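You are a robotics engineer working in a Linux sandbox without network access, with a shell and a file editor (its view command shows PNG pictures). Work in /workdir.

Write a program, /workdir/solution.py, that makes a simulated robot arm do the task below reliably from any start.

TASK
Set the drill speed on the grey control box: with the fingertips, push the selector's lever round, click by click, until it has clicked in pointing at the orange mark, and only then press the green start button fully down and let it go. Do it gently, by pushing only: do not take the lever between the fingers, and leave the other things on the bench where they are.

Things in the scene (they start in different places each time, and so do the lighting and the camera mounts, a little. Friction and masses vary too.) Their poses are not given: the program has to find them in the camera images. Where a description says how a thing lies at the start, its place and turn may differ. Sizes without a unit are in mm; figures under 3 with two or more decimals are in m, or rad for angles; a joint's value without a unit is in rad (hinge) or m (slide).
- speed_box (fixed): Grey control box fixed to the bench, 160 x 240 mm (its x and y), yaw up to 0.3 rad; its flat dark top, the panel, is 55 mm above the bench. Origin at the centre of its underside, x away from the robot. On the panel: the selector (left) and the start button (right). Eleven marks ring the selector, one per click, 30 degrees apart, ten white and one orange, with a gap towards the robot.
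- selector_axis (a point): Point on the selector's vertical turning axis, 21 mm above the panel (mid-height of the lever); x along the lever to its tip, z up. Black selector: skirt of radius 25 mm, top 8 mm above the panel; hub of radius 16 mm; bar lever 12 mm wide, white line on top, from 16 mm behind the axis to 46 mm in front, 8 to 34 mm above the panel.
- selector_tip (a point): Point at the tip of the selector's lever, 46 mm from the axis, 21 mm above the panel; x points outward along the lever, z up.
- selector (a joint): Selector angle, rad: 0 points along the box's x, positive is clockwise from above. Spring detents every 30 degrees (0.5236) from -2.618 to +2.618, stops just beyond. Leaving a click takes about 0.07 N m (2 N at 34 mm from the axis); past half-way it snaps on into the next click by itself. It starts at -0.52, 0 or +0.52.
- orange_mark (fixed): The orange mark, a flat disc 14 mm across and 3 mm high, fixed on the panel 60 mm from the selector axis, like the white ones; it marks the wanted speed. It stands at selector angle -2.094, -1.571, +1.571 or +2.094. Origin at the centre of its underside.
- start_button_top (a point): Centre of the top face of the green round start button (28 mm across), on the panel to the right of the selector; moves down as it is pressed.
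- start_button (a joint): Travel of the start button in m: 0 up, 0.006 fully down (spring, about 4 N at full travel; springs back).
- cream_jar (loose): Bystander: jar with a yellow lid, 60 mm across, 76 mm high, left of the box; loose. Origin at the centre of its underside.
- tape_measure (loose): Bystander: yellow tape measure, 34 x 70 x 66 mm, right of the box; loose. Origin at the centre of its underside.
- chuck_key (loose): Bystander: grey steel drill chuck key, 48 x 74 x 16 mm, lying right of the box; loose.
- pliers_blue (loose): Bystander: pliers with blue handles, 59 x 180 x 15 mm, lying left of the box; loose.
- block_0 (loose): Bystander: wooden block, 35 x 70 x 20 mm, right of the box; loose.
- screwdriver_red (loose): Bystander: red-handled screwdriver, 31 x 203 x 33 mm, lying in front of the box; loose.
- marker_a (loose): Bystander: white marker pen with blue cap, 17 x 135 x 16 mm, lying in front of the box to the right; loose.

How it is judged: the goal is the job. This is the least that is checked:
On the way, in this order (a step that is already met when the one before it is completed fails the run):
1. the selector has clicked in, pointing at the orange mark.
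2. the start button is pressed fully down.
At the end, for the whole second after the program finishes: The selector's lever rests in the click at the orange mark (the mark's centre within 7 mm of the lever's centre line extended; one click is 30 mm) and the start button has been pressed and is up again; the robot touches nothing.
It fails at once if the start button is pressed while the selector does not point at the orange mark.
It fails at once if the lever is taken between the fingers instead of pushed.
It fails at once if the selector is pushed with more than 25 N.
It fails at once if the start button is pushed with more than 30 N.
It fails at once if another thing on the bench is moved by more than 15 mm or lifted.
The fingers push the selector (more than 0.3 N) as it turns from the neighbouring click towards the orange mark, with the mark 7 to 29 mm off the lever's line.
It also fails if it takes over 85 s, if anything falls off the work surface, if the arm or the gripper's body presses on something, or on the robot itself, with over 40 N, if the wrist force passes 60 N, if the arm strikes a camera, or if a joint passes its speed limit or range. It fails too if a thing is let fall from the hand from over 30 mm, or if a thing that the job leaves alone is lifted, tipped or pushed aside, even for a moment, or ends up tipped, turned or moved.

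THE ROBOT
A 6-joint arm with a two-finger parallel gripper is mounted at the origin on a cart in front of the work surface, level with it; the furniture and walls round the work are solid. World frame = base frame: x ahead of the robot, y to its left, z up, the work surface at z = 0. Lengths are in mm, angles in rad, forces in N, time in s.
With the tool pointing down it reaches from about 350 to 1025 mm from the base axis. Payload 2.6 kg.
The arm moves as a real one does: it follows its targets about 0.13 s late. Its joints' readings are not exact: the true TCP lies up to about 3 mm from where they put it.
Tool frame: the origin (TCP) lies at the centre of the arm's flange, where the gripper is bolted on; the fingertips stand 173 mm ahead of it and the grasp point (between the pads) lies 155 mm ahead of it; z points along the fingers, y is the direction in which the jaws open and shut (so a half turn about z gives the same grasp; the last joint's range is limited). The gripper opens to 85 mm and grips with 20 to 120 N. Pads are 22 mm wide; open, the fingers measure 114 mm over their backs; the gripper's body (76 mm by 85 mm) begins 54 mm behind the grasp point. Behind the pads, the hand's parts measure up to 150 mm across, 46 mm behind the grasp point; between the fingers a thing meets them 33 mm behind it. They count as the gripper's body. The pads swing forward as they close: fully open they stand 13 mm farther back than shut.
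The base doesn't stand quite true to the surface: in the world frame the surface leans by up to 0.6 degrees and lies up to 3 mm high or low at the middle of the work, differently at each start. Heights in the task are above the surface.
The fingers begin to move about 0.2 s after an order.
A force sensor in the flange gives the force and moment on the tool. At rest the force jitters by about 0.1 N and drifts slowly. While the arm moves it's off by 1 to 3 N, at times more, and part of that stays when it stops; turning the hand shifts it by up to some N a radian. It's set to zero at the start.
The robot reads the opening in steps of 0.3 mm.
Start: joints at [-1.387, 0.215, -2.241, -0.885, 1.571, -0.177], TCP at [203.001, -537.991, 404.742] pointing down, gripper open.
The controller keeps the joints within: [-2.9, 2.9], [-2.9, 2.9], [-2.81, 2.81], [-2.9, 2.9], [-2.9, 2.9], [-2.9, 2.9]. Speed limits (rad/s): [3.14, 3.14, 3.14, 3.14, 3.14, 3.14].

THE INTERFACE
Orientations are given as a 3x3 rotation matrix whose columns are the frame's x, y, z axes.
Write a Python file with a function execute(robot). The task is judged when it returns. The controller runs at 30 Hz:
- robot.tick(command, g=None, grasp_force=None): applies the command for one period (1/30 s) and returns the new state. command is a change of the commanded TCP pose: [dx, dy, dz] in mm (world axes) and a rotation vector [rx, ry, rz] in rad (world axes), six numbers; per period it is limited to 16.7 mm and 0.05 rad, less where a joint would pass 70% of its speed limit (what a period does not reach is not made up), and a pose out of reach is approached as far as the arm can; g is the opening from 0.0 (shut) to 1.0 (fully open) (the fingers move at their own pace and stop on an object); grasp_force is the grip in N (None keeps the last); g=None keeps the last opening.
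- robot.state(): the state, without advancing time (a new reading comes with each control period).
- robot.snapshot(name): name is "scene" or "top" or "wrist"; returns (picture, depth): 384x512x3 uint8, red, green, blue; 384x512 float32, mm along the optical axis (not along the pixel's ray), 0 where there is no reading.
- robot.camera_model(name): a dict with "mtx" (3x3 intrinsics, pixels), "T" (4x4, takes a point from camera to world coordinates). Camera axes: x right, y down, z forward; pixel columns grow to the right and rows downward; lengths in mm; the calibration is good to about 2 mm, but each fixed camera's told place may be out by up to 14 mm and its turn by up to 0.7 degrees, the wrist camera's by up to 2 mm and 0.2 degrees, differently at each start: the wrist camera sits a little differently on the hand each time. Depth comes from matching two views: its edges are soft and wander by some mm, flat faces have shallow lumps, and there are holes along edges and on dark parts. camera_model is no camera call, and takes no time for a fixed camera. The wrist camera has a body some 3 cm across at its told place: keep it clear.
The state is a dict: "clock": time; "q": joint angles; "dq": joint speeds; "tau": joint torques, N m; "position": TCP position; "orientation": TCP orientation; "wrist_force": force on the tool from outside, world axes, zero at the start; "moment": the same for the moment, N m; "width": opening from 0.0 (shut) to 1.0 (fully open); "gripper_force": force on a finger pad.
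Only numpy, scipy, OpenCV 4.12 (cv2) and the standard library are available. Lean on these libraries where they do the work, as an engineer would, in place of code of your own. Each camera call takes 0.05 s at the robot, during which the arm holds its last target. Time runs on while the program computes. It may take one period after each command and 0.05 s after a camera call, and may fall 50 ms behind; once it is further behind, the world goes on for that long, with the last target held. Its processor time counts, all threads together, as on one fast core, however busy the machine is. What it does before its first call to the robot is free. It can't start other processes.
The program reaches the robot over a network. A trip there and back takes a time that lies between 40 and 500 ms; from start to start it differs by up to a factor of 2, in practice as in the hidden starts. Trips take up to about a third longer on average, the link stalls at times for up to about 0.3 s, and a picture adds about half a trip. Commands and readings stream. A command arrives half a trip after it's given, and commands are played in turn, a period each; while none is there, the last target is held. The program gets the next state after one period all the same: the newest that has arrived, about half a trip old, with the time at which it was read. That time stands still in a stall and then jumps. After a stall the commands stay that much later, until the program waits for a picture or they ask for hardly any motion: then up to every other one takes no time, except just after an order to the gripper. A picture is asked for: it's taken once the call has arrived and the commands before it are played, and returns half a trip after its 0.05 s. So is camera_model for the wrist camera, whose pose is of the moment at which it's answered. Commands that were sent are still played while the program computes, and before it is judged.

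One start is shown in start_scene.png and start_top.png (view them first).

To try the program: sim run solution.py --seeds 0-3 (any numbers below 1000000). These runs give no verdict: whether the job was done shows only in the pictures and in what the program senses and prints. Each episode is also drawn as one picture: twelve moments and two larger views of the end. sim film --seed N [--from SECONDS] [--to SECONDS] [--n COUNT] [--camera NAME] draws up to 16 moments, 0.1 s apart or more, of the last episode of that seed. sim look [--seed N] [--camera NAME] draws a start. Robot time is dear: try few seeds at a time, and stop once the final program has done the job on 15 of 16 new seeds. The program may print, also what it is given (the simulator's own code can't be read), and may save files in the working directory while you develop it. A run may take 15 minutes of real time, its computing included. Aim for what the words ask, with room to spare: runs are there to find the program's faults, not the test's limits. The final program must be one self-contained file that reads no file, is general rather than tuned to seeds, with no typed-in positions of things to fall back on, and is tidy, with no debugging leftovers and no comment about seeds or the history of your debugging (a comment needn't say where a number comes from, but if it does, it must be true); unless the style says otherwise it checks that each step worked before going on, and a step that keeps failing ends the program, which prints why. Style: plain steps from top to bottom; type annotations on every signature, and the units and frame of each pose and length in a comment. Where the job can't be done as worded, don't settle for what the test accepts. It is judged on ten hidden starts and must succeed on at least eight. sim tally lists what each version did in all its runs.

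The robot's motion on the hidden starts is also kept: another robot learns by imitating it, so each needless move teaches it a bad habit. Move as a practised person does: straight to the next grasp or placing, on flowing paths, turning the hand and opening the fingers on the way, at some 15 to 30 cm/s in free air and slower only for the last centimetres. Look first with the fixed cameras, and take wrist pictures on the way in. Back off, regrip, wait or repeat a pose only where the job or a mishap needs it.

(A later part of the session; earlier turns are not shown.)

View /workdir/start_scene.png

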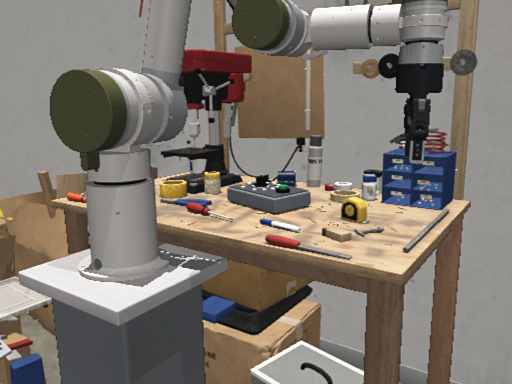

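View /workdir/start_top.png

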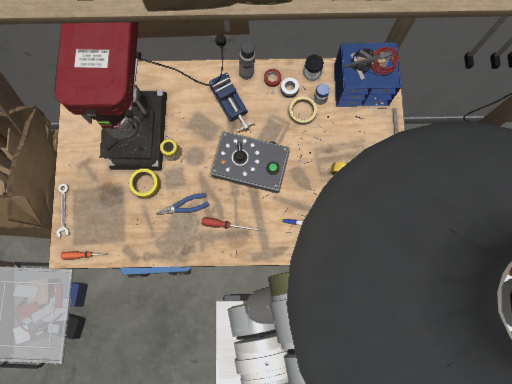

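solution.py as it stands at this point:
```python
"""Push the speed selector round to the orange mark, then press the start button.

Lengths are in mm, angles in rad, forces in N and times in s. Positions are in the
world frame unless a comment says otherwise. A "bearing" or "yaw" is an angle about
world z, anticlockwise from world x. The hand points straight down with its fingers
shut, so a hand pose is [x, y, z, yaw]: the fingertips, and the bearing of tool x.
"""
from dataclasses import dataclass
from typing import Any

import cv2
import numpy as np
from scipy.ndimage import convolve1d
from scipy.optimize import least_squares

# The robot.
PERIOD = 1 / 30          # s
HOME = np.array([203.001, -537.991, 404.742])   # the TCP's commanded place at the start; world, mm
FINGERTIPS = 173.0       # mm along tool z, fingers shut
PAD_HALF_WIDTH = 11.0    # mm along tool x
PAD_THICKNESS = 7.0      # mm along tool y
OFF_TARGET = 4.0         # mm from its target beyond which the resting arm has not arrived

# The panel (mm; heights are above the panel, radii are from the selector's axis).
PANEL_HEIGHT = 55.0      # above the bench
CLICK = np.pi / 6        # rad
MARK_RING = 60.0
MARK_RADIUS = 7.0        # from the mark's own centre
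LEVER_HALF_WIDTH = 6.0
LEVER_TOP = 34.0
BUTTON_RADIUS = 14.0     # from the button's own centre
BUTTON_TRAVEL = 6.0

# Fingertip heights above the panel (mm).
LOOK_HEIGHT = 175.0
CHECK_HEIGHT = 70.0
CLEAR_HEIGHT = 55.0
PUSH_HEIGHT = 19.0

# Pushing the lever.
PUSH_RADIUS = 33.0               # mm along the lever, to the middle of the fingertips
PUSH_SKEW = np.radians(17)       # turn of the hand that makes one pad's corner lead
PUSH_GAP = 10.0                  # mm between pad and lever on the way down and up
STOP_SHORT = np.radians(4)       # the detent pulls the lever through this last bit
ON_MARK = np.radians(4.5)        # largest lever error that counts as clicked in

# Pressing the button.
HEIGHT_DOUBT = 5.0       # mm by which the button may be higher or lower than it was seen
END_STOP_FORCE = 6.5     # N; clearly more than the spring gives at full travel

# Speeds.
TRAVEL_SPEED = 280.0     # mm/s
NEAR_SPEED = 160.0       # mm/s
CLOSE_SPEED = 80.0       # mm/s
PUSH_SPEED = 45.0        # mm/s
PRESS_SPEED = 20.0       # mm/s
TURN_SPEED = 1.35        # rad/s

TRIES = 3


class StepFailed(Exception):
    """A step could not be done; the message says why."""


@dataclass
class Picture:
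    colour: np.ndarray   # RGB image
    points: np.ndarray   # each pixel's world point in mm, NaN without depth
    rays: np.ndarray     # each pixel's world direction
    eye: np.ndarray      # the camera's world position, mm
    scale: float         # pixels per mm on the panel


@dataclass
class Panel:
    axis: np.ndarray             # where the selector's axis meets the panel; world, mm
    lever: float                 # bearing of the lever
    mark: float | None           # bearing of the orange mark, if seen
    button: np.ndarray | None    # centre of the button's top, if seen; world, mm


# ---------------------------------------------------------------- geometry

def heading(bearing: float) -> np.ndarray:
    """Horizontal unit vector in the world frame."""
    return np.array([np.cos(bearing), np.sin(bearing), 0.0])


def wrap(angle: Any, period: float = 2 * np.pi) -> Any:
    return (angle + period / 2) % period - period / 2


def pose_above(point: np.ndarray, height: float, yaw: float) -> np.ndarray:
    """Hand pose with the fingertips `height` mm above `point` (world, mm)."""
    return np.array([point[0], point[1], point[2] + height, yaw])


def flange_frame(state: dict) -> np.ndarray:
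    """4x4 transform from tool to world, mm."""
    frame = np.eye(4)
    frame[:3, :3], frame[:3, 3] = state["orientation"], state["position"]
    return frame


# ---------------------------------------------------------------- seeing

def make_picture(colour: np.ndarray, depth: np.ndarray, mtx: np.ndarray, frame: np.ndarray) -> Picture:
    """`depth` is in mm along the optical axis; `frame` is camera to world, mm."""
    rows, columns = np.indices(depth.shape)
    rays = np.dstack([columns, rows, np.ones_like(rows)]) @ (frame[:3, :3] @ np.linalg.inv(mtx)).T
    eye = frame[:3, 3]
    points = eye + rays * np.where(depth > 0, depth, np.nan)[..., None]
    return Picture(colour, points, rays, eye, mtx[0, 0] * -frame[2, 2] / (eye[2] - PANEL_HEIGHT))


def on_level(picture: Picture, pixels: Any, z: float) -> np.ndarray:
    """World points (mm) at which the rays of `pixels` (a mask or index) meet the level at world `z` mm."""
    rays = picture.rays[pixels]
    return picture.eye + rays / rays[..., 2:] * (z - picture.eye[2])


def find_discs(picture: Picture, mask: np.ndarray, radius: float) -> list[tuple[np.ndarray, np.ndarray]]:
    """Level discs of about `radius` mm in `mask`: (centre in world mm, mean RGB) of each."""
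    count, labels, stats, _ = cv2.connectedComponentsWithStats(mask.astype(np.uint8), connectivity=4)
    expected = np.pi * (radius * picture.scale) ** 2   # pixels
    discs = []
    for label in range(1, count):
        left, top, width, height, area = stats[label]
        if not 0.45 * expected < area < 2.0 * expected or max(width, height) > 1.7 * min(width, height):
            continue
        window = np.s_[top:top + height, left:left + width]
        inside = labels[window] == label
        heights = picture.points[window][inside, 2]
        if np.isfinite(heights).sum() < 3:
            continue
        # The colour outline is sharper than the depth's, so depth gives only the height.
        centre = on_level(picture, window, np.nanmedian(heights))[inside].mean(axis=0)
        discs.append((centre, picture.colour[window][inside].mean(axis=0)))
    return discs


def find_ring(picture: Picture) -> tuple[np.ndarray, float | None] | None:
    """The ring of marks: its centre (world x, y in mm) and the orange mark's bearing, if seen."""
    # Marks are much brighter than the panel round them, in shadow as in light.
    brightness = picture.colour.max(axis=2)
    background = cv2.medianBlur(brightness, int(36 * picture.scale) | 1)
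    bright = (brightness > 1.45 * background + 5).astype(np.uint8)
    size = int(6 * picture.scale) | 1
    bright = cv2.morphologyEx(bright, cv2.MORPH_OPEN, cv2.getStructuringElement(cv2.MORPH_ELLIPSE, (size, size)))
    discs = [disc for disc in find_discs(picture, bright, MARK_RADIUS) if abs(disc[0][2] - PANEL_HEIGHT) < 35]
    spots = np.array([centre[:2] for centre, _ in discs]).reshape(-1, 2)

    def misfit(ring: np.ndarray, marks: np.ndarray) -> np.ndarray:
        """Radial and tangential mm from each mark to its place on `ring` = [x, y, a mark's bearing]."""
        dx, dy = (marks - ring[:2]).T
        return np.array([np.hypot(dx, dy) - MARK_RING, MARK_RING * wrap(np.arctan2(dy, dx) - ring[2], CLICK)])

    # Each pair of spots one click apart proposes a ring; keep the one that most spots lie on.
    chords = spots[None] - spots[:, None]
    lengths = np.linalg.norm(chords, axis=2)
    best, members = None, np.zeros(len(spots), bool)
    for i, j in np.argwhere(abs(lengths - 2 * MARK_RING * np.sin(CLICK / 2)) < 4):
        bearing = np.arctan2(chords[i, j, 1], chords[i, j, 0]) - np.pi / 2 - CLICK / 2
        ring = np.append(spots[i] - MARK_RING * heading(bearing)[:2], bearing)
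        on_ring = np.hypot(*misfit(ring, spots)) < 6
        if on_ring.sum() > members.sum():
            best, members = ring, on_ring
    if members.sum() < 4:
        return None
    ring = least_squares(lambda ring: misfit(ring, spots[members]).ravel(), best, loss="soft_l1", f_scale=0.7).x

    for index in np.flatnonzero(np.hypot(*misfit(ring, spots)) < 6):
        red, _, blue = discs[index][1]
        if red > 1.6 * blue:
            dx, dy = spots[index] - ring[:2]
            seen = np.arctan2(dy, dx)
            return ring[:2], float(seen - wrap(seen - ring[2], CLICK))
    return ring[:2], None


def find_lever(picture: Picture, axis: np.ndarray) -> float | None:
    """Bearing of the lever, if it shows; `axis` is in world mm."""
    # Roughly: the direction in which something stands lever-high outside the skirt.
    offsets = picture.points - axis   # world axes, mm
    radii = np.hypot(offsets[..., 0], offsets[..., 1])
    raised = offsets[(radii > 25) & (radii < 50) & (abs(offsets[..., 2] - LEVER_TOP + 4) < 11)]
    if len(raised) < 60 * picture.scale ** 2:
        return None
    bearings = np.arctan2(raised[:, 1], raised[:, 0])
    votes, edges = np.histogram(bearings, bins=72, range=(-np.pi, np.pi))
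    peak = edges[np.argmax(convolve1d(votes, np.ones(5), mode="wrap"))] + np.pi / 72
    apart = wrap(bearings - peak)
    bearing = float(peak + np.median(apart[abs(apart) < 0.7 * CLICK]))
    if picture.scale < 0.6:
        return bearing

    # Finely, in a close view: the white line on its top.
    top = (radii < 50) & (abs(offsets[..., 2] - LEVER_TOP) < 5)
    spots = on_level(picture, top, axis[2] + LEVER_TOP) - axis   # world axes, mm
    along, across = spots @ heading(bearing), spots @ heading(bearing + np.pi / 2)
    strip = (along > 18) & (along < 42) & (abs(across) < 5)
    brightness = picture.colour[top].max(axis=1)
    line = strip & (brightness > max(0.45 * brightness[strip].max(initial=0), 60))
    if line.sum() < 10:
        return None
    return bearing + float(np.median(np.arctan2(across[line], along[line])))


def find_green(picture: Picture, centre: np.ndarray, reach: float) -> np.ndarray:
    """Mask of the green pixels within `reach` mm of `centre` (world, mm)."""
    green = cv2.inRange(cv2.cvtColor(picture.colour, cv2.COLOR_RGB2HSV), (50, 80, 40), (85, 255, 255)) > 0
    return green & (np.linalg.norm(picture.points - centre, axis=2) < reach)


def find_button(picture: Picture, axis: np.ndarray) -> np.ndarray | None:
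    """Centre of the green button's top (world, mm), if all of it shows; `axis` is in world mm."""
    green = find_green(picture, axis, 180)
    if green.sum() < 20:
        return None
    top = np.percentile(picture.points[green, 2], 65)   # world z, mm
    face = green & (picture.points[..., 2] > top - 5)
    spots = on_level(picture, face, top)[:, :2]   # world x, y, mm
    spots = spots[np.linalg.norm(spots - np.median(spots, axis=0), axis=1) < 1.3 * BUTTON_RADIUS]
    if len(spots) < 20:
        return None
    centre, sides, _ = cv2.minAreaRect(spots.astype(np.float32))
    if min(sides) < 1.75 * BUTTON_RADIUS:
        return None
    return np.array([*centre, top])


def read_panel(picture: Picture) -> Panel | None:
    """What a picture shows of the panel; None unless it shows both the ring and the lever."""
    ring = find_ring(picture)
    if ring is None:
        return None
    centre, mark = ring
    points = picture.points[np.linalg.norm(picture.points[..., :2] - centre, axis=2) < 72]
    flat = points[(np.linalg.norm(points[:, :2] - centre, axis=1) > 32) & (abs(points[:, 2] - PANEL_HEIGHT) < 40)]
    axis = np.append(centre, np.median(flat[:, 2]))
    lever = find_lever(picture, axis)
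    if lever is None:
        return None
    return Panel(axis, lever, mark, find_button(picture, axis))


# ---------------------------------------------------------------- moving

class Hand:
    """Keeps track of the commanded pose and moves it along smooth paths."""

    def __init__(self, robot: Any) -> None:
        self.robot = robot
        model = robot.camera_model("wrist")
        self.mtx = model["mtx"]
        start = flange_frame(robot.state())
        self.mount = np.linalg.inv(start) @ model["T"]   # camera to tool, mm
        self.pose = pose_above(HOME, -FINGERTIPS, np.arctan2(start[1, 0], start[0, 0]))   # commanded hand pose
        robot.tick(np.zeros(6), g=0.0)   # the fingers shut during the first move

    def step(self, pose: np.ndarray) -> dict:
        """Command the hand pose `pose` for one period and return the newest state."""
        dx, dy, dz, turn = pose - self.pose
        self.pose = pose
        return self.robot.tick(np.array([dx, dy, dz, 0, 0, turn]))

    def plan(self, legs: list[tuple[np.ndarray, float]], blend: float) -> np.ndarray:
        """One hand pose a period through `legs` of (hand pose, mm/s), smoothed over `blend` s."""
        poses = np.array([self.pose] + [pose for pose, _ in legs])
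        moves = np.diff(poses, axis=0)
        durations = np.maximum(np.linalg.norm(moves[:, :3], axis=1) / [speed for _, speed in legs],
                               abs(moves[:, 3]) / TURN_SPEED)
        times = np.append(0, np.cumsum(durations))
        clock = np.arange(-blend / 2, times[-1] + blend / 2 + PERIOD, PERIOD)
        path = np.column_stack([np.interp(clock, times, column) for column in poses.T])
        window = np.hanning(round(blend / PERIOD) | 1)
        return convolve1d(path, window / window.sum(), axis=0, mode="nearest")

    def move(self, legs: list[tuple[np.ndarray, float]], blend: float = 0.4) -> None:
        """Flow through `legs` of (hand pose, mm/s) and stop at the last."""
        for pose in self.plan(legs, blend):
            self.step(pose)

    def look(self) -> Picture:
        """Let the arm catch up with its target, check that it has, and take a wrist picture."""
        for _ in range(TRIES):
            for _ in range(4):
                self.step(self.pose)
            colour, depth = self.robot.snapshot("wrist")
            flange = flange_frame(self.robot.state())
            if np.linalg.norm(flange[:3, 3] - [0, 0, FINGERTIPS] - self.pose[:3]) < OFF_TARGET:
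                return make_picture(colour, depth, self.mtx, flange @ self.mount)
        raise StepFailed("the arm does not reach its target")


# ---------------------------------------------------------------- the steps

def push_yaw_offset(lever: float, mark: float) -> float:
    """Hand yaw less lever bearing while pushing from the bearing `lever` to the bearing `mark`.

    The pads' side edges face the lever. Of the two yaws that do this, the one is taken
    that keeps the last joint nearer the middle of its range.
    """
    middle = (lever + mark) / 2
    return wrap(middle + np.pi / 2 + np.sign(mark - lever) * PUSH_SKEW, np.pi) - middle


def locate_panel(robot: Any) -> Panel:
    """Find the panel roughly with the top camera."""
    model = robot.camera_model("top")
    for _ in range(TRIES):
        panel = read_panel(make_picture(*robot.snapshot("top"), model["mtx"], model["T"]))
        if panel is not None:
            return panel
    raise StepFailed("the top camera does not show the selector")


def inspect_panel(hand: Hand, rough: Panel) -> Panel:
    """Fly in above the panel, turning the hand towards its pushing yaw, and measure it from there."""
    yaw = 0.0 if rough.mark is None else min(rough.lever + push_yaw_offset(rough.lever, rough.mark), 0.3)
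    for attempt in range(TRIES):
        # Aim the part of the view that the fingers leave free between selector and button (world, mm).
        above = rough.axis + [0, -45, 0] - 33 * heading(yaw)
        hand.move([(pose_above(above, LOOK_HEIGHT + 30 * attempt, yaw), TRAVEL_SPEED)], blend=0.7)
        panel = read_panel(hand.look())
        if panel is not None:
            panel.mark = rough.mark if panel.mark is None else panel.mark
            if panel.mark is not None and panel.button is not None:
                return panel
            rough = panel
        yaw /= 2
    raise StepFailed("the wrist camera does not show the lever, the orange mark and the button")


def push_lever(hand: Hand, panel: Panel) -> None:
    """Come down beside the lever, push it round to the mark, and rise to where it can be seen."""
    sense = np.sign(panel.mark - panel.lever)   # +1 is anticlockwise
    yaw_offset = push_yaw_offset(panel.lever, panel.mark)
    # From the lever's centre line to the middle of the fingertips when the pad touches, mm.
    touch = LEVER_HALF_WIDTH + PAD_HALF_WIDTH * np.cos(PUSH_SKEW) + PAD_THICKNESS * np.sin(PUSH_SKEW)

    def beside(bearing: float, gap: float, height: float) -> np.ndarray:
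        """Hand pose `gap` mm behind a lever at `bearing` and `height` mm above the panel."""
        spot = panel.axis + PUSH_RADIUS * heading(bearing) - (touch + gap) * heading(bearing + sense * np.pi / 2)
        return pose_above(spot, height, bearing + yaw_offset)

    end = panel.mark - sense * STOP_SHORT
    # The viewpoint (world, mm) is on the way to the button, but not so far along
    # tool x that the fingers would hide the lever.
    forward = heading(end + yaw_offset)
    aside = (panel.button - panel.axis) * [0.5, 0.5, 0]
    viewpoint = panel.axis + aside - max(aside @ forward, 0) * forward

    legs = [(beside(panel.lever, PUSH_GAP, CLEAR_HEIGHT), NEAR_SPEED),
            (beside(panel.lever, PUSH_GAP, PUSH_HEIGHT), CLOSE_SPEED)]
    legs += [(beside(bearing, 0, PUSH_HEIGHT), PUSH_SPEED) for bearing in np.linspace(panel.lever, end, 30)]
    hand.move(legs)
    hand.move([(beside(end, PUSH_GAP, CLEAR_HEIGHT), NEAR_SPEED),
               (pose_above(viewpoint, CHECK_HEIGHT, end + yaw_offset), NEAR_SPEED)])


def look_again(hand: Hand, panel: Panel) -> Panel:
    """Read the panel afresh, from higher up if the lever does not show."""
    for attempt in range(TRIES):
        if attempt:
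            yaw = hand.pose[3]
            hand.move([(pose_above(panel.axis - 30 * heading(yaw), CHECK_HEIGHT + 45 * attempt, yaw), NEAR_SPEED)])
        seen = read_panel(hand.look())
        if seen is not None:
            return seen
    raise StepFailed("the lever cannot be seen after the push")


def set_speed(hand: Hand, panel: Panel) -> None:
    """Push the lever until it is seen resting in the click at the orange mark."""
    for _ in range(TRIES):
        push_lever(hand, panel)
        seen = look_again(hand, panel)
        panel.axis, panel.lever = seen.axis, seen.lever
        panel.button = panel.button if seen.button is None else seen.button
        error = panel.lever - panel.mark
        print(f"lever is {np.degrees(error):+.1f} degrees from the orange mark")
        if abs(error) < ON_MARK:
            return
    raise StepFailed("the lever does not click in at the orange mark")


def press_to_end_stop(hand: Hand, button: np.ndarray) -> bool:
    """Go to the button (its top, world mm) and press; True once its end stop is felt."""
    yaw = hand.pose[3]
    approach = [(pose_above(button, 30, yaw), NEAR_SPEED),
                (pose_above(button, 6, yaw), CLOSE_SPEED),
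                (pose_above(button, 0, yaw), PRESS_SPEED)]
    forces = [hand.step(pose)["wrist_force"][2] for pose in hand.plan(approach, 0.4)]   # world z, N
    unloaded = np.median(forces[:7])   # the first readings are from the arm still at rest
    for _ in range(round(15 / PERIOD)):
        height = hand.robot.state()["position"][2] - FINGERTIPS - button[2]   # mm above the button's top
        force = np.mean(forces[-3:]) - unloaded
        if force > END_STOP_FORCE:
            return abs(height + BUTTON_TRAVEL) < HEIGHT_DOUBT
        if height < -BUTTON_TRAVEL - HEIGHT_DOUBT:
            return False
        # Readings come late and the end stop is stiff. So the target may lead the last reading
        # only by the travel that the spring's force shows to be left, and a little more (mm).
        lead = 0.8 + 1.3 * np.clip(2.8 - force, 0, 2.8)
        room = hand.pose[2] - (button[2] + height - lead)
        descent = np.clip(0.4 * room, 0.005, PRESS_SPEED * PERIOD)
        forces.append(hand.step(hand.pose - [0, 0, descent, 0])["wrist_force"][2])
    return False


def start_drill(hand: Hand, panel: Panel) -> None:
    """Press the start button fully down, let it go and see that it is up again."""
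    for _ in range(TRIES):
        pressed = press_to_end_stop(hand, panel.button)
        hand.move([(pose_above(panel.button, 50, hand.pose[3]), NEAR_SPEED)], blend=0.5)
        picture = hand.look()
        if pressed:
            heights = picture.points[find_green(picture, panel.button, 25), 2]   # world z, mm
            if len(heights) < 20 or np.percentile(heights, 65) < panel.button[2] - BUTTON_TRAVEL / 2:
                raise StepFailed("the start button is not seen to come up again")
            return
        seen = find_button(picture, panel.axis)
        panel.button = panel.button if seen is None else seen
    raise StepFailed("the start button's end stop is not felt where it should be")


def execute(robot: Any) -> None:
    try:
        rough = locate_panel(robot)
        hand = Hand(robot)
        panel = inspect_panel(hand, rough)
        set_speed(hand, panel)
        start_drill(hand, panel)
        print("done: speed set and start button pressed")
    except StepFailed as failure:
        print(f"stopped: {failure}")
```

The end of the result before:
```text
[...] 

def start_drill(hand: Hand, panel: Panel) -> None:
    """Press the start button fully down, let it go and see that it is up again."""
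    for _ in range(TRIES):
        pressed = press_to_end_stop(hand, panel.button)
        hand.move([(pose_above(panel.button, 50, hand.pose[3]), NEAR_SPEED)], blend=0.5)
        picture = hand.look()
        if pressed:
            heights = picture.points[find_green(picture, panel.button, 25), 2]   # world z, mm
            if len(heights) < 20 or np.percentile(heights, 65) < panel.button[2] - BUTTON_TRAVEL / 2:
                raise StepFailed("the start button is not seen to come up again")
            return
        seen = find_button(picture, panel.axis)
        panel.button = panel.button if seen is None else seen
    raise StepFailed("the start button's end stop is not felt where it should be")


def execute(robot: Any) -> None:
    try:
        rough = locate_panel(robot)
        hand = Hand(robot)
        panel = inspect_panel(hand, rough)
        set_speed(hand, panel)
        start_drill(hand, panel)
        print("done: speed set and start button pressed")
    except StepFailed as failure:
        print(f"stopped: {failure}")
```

```bash
cd /workdir; python3 - <<'E'
s=open('solution.py').read()
def rep(a,b):
    global s
    assert s.count(a)==1,a
    s=s.replace(a,b)
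rep("""        if force > END_STOP_FORCE:
""","""        if force > END_STOP_FORCE and height < HEIGHT_DOUBT:
            print(f"end stop felt {-height:.1f} mm below the button's top")
""")
rep("""def wrap(angle: Any, period: float = 2 * np.pi) -> Any:
""",'''def wrap(angle: Any, period: float = 2 * np.pi) -> Any:
    """`angle` (a number or an array) brought to within half a `period` of zero."""
''')
rep("""    forward = heading(end""","""    forward = heading(end""")
rep("""def execute(robot: Any) -> None:
""",'''def execute(robot: Any) -> None:
    """Find the panel, set the speed, then start the drill."""
''')
rep("""    """+'"""Go to the button (its top, world mm) and press; True once its end stop is felt."""\n    yaw = hand.pose[3]\n',"""    """+'"""Go to the button (its top, world mm) and press; True once its end stop is felt."""\n    yaw = hand.pose[3]\n    # Slow down at 30 mm and again at 6 mm above the button.\n')
open('solution.py','w').write(s)
import pickle,glob
from solution import *
for f in sorted(glob.glob('d/run_*')):
    log,pics=pickle.load(open(f,'rb'));pic=make_picture(*pics[1][2],pics[0][2]['mtx'],pics[0][2]['T']);P=read_panel(pic)
    o=pic.points-P.axis;r=np.hypot(o[...,0],o[...,1]);k=(r>25)&(r<50)
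    print((k&(abs(o[...,2]-30)<11)).sum(),(k&(abs(o[...,2]-27)<14)).sum(),round(60*pic.scale**2,1),np.sort(o[k][:,2])[::-1][:30:4].round())
E
```

```text
21 38 5.5 [35. 29. 26. 24. 21. 19. 18. 17.]
18 30 5.6 [28. 26. 24. 21. 20. 19. 15. 14.]
22 36 5.4 [34. 28. 27. 24. 22. 20. 18. 17.]
24 35 5.6 [33. 30. 24. 23. 22. 21. 17. 16.]
18 26 5.3 [34. 29. 24. 23. 22. 18. 15. 13.]
11 26 5.4 [34. 23. 21. 19. 17. 16. 13. 13.]
15 30 5.3 [29. 26. 23. 20. 18. 17. 15. 14.]
13 23 5.3 [29. 26. 21. 19. 17. 14. 12. 10.]
18 29 5.4 [31. 26. 24. 22. 20. 17. 15. 13.]
25 38 5.6 [845. 843. 843. 842. 842. 841. 841. 841.]
23 39 5.3 [35. 31. 29. 23. 22. 20. 18. 17.]
```

```bash
cd /workdir; sed -i 's/len(raised) < 60 \*/len(raised) < 40 */' solution.py; sim run solution.py --seeds 100-107
```

```text
seed 100: ran (14.7 s)
  peaks (forces smoothed over 0.04 s; joint_speed as a share of its limit): {'wrist_N': 15.06, 'joint_speed': 0.36}
  printed:
    lever is +0.1 degrees from the orange mark
    end stop felt 5.9 mm below the button's top
    done: speed set and start button pressed
seed 101: ran (15.73 s)
  peaks (forces smoothed over 0.04 s; joint_speed as a share of its limit): {'wrist_N': 11.77, 'joint_speed': 0.38}
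  printed:
    lever is -0.9 degrees from the orange mark
    end stop felt 4.5 mm below the button's top
    done: speed set and start button pressed
seed 102: ran (15.8 s, 0.05 s of it while the program computed)
  peaks (forces smoothed over 0.04 s; joint_speed as a share of its limit): {'wrist_N': 13.79, 'joint_speed': 0.37}
  printed:
    lever is -0.1 degrees from the orange mark
    end stop felt 3.5 mm below the button's top
    done: speed set and start button pressed
seed 103: ran (14.91 s, 0.05 s of it while the program computed)
  peaks (forces smoothed over 0.04 s; joint_speed as a share of its limit): {'wrist_N': 12.42, 'joint_speed': 0.36}
  printed:
    lever is -0.0 degrees from the orange mark
    end stop felt 5.0 mm below the button's top
    done: speed set and start button pressed
seed 104: ran (16.21 s)
  peaks (forces smoothed over 0.04 s; joint_speed as a share of its limit): {'wrist_N': 15.24, 'joint_speed': 0.36}
  printed:
    lever is +0.3 degrees from the orange mark
    end stop felt 4.6 mm below the button's top
    done: speed set and start button pressed
seed 105: ran (16.64 s)
  peaks (forces smoothed over 0.04 s; joint_speed as a share of its limit): {'wrist_N': 12.74, 'joint_speed': 0.36}
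  printed:
    lever is -0.1 degrees from the orange mark
    end stop felt 5.2 mm below the button's top
    done: speed set and start button pressed
seed 106: ran (15.63 s)
  peaks (forces smoothed over 0.04 s; joint_speed as a share of its limit): {'wrist_N': 10.85, 'joint_speed': 0.36}
  printed:
    lever is -0.3 degrees from the orange mark
    end stop felt 5.7 mm below the button's top
    done: speed set and start button pressed
seed 107: ran (15.28 s)
  peaks (forces smoothed over 0.04 s; joint_speed as a share of its limit): {'wrist_N': 11.17, 'joint_speed': 0.36}
  printed:
    lever is -0.5 degrees from the orange mark
    end stop felt 4.8 mm below the button's top
    done: speed set and start button pressed
seed 100 drawn, picture: /workdir/pics/film_22_100.png
seed 101 drawn, picture: /workdir/pics/film_22_101.png
seed 102 drawn, picture: /workdir/pics/film_22_102.png
seed 103 drawn, picture: /workdir/pics/film_22_103.png
seed 104 drawn, picture: /workdir/pics/film_22_104.png
seed 105 drawn, picture: /workdir/pics/film_22_105.png
seed 106 drawn, picture: /workdir/pics/film_22_106.png
seed 107 drawn, picture: /workdir/pics/film_22_107.png
8 run
```

```bash
cd /workdir; sim run solution.py --seeds 108-115 | grep -v drawn; python3 -c "
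import cv2,glob,numpy as np
t=[cv2.imread(glob.glob(f'pics/film_*_{s}.png')[0]) for s in range(100,116)]
for n,u in (('a',t[:8]),('b',t[8:])):
    u=[cv2.resize(i[675:],None,fx=.8,fy=.8) for i in u];cv2.imwrite(n+'.png',np.vstack([np.hstack(u[i:i+2]) for i in range(0,8,2)]))
"; sim tally
```

View /workdir/a.png

View /workdir/b.png

```text
seed 108: ran (15.48 s)
  peaks (forces smoothed over 0.04 s; joint_speed as a share of its limit): {'wrist_N': 13.18, 'joint_speed': 0.36}
  printed:
    lever is +0.8 degrees from the orange mark
    end stop felt 3.5 mm below the button's top
    done: speed set and start button pressed
seed 109: ran (15.87 s, 0.11 s of it while the program computed)
  peaks (forces smoothed over 0.04 s; joint_speed as a share of its limit): {'wrist_N': 13.79, 'joint_speed': 0.36}
  printed:
    lever is -1.0 degrees from the orange mark
    end stop felt 5.0 mm below the button's top
    done: speed set and start button pressed
seed 110: ran (15.35 s)
  peaks (forces smoothed over 0.04 s; joint_speed as a share of its limit): {'wrist_N': 11.02, 'joint_speed': 0.36}
  printed:
    lever is -0.8 degrees from the orange mark
    end stop felt 6.1 mm below the button's top
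    done: speed set and start button pressed
seed 111: ran (15.49 s)
  peaks (forces smoothed over 0.04 s; joint_speed as a share of its limit): {'wrist_N': 11.73, 'joint_speed': 0.36}
  printed:
    lever is +0.4 degrees from the orange mark
    end stop felt 5.0 mm below the button's top
    done: speed set and start button pressed
seed 112: ran (14.44 s)
  peaks (forces smoothed over 0.04 s; joint_speed as a share of its limit): {'wrist_N': 14.66, 'joint_speed': 0.35}
  printed:
    lever is +0.7 degrees from the orange mark
    end stop felt 5.2 mm below the button's top
    done: speed set and start button pressed
seed 113: ran (14.72 s, 0.05 s of it while the program computed)
  peaks (forces smoothed over 0.04 s; joint_speed as a share of its limit): {'wrist_N': 12.44, 'joint_speed': 0.36}
  printed:
    lever is -0.3 degrees from the orange mark
    end stop felt 4.4 mm below the button's top
    done: speed set and start button pressed
seed 114: ran (14.81 s)
  peaks (forces smoothed over 0.04 s; joint_speed as a share of its limit): {'wrist_N': 10.92, 'joint_speed': 0.36}
  printed:
    lever is -0.7 degrees from the orange mark
    end stop felt 3.4 mm below the button's top
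    done: speed set and start button pressed
seed 115: ran (15.96 s)
  peaks (forces smoothed over 0.04 s; joint_speed as a share of its limit): {'wrist_N': 13.14, 'joint_speed': 0.38}
  printed:
    lever is +0.1 degrees from the orange mark
    end stop felt 3.0 mm below the button's top
    done: speed set and start button pressed
8 run
version 1, cap.py: 2 runs, on seeds 0-1; peak wrist force 1 N, highest fall 0 mm, largest shift of a thing to be left alone 1 mm
version 2, ex.py: 1 runs, on seeds 0; peak wrist force 1 N, highest fall 0 mm, largest shift of a thing to be left alone 1 mm
version 3, dbg.py: 2 runs, on seeds 0-1; peak wrist force 25 N, highest fall 0 mm, largest shift of a thing to be left alone 1 mm
version 4, dbg.py: 4 runs, on seeds 2-5; peak wrist force 13 N, highest fall 0 mm, largest shift of a thing to be left alone 1 mm
version 5, dbg.py: 4 runs, on seeds 6-9; peak wrist force 13 N, highest fall 0 mm, largest shift of a thing to be left alone 1 mm
version 6, dbg2.py: 1 runs, on seeds 10; peak wrist force 14 N, highest fall 0 mm, largest shift of a thing to be left alone 1 mm
version 7, solution.py as it stands: 16 runs, on seeds 100-115; peak wrist force 15 N, highest fall 0 mm, largest shift of a thing to be left alone 1 mm
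```

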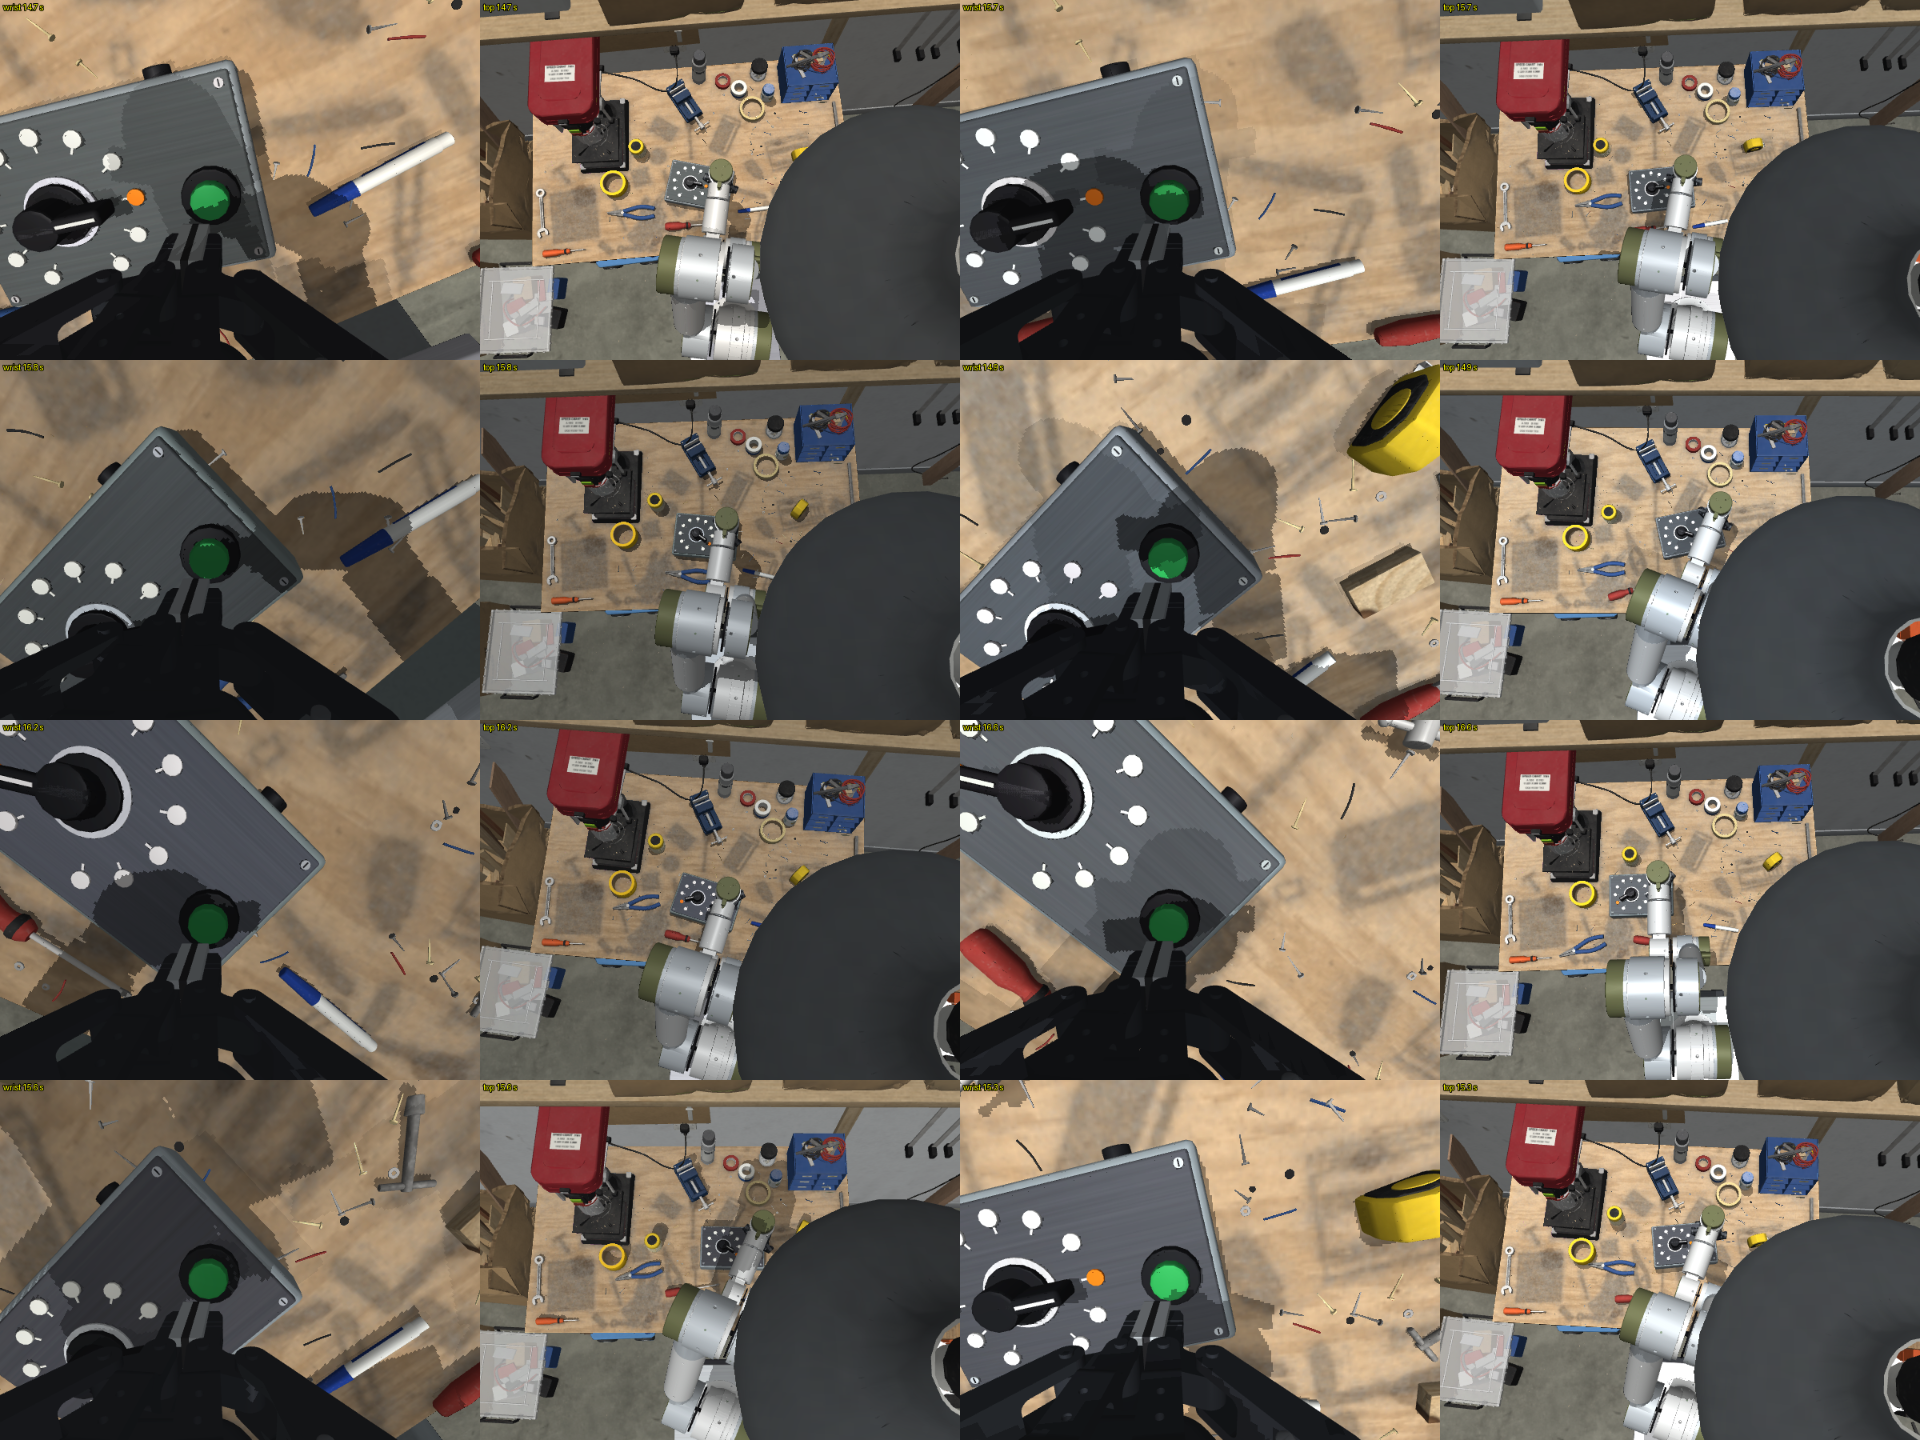

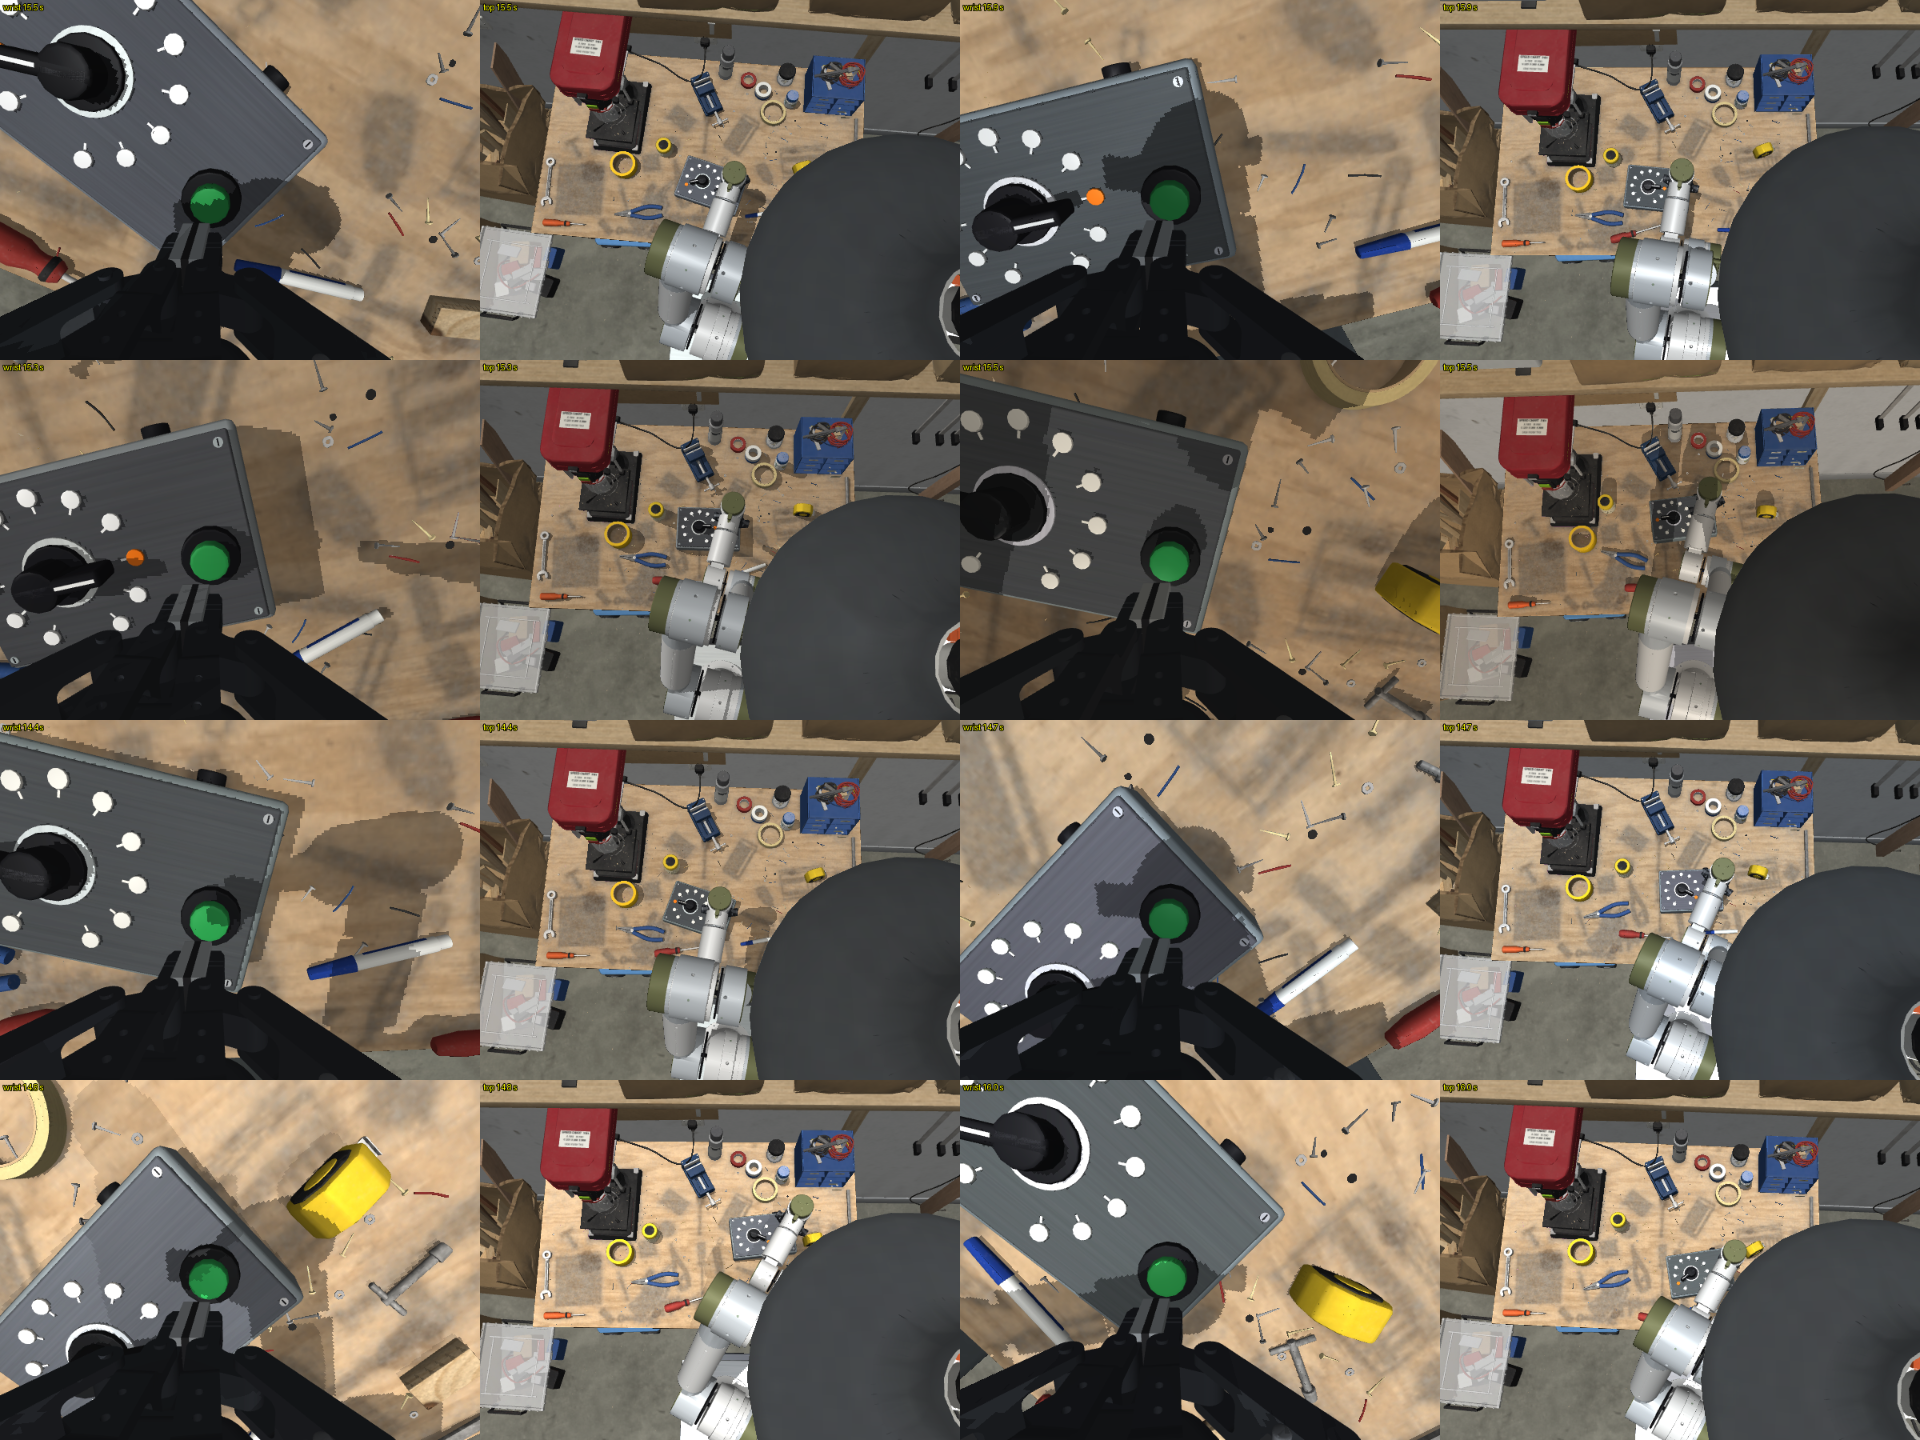

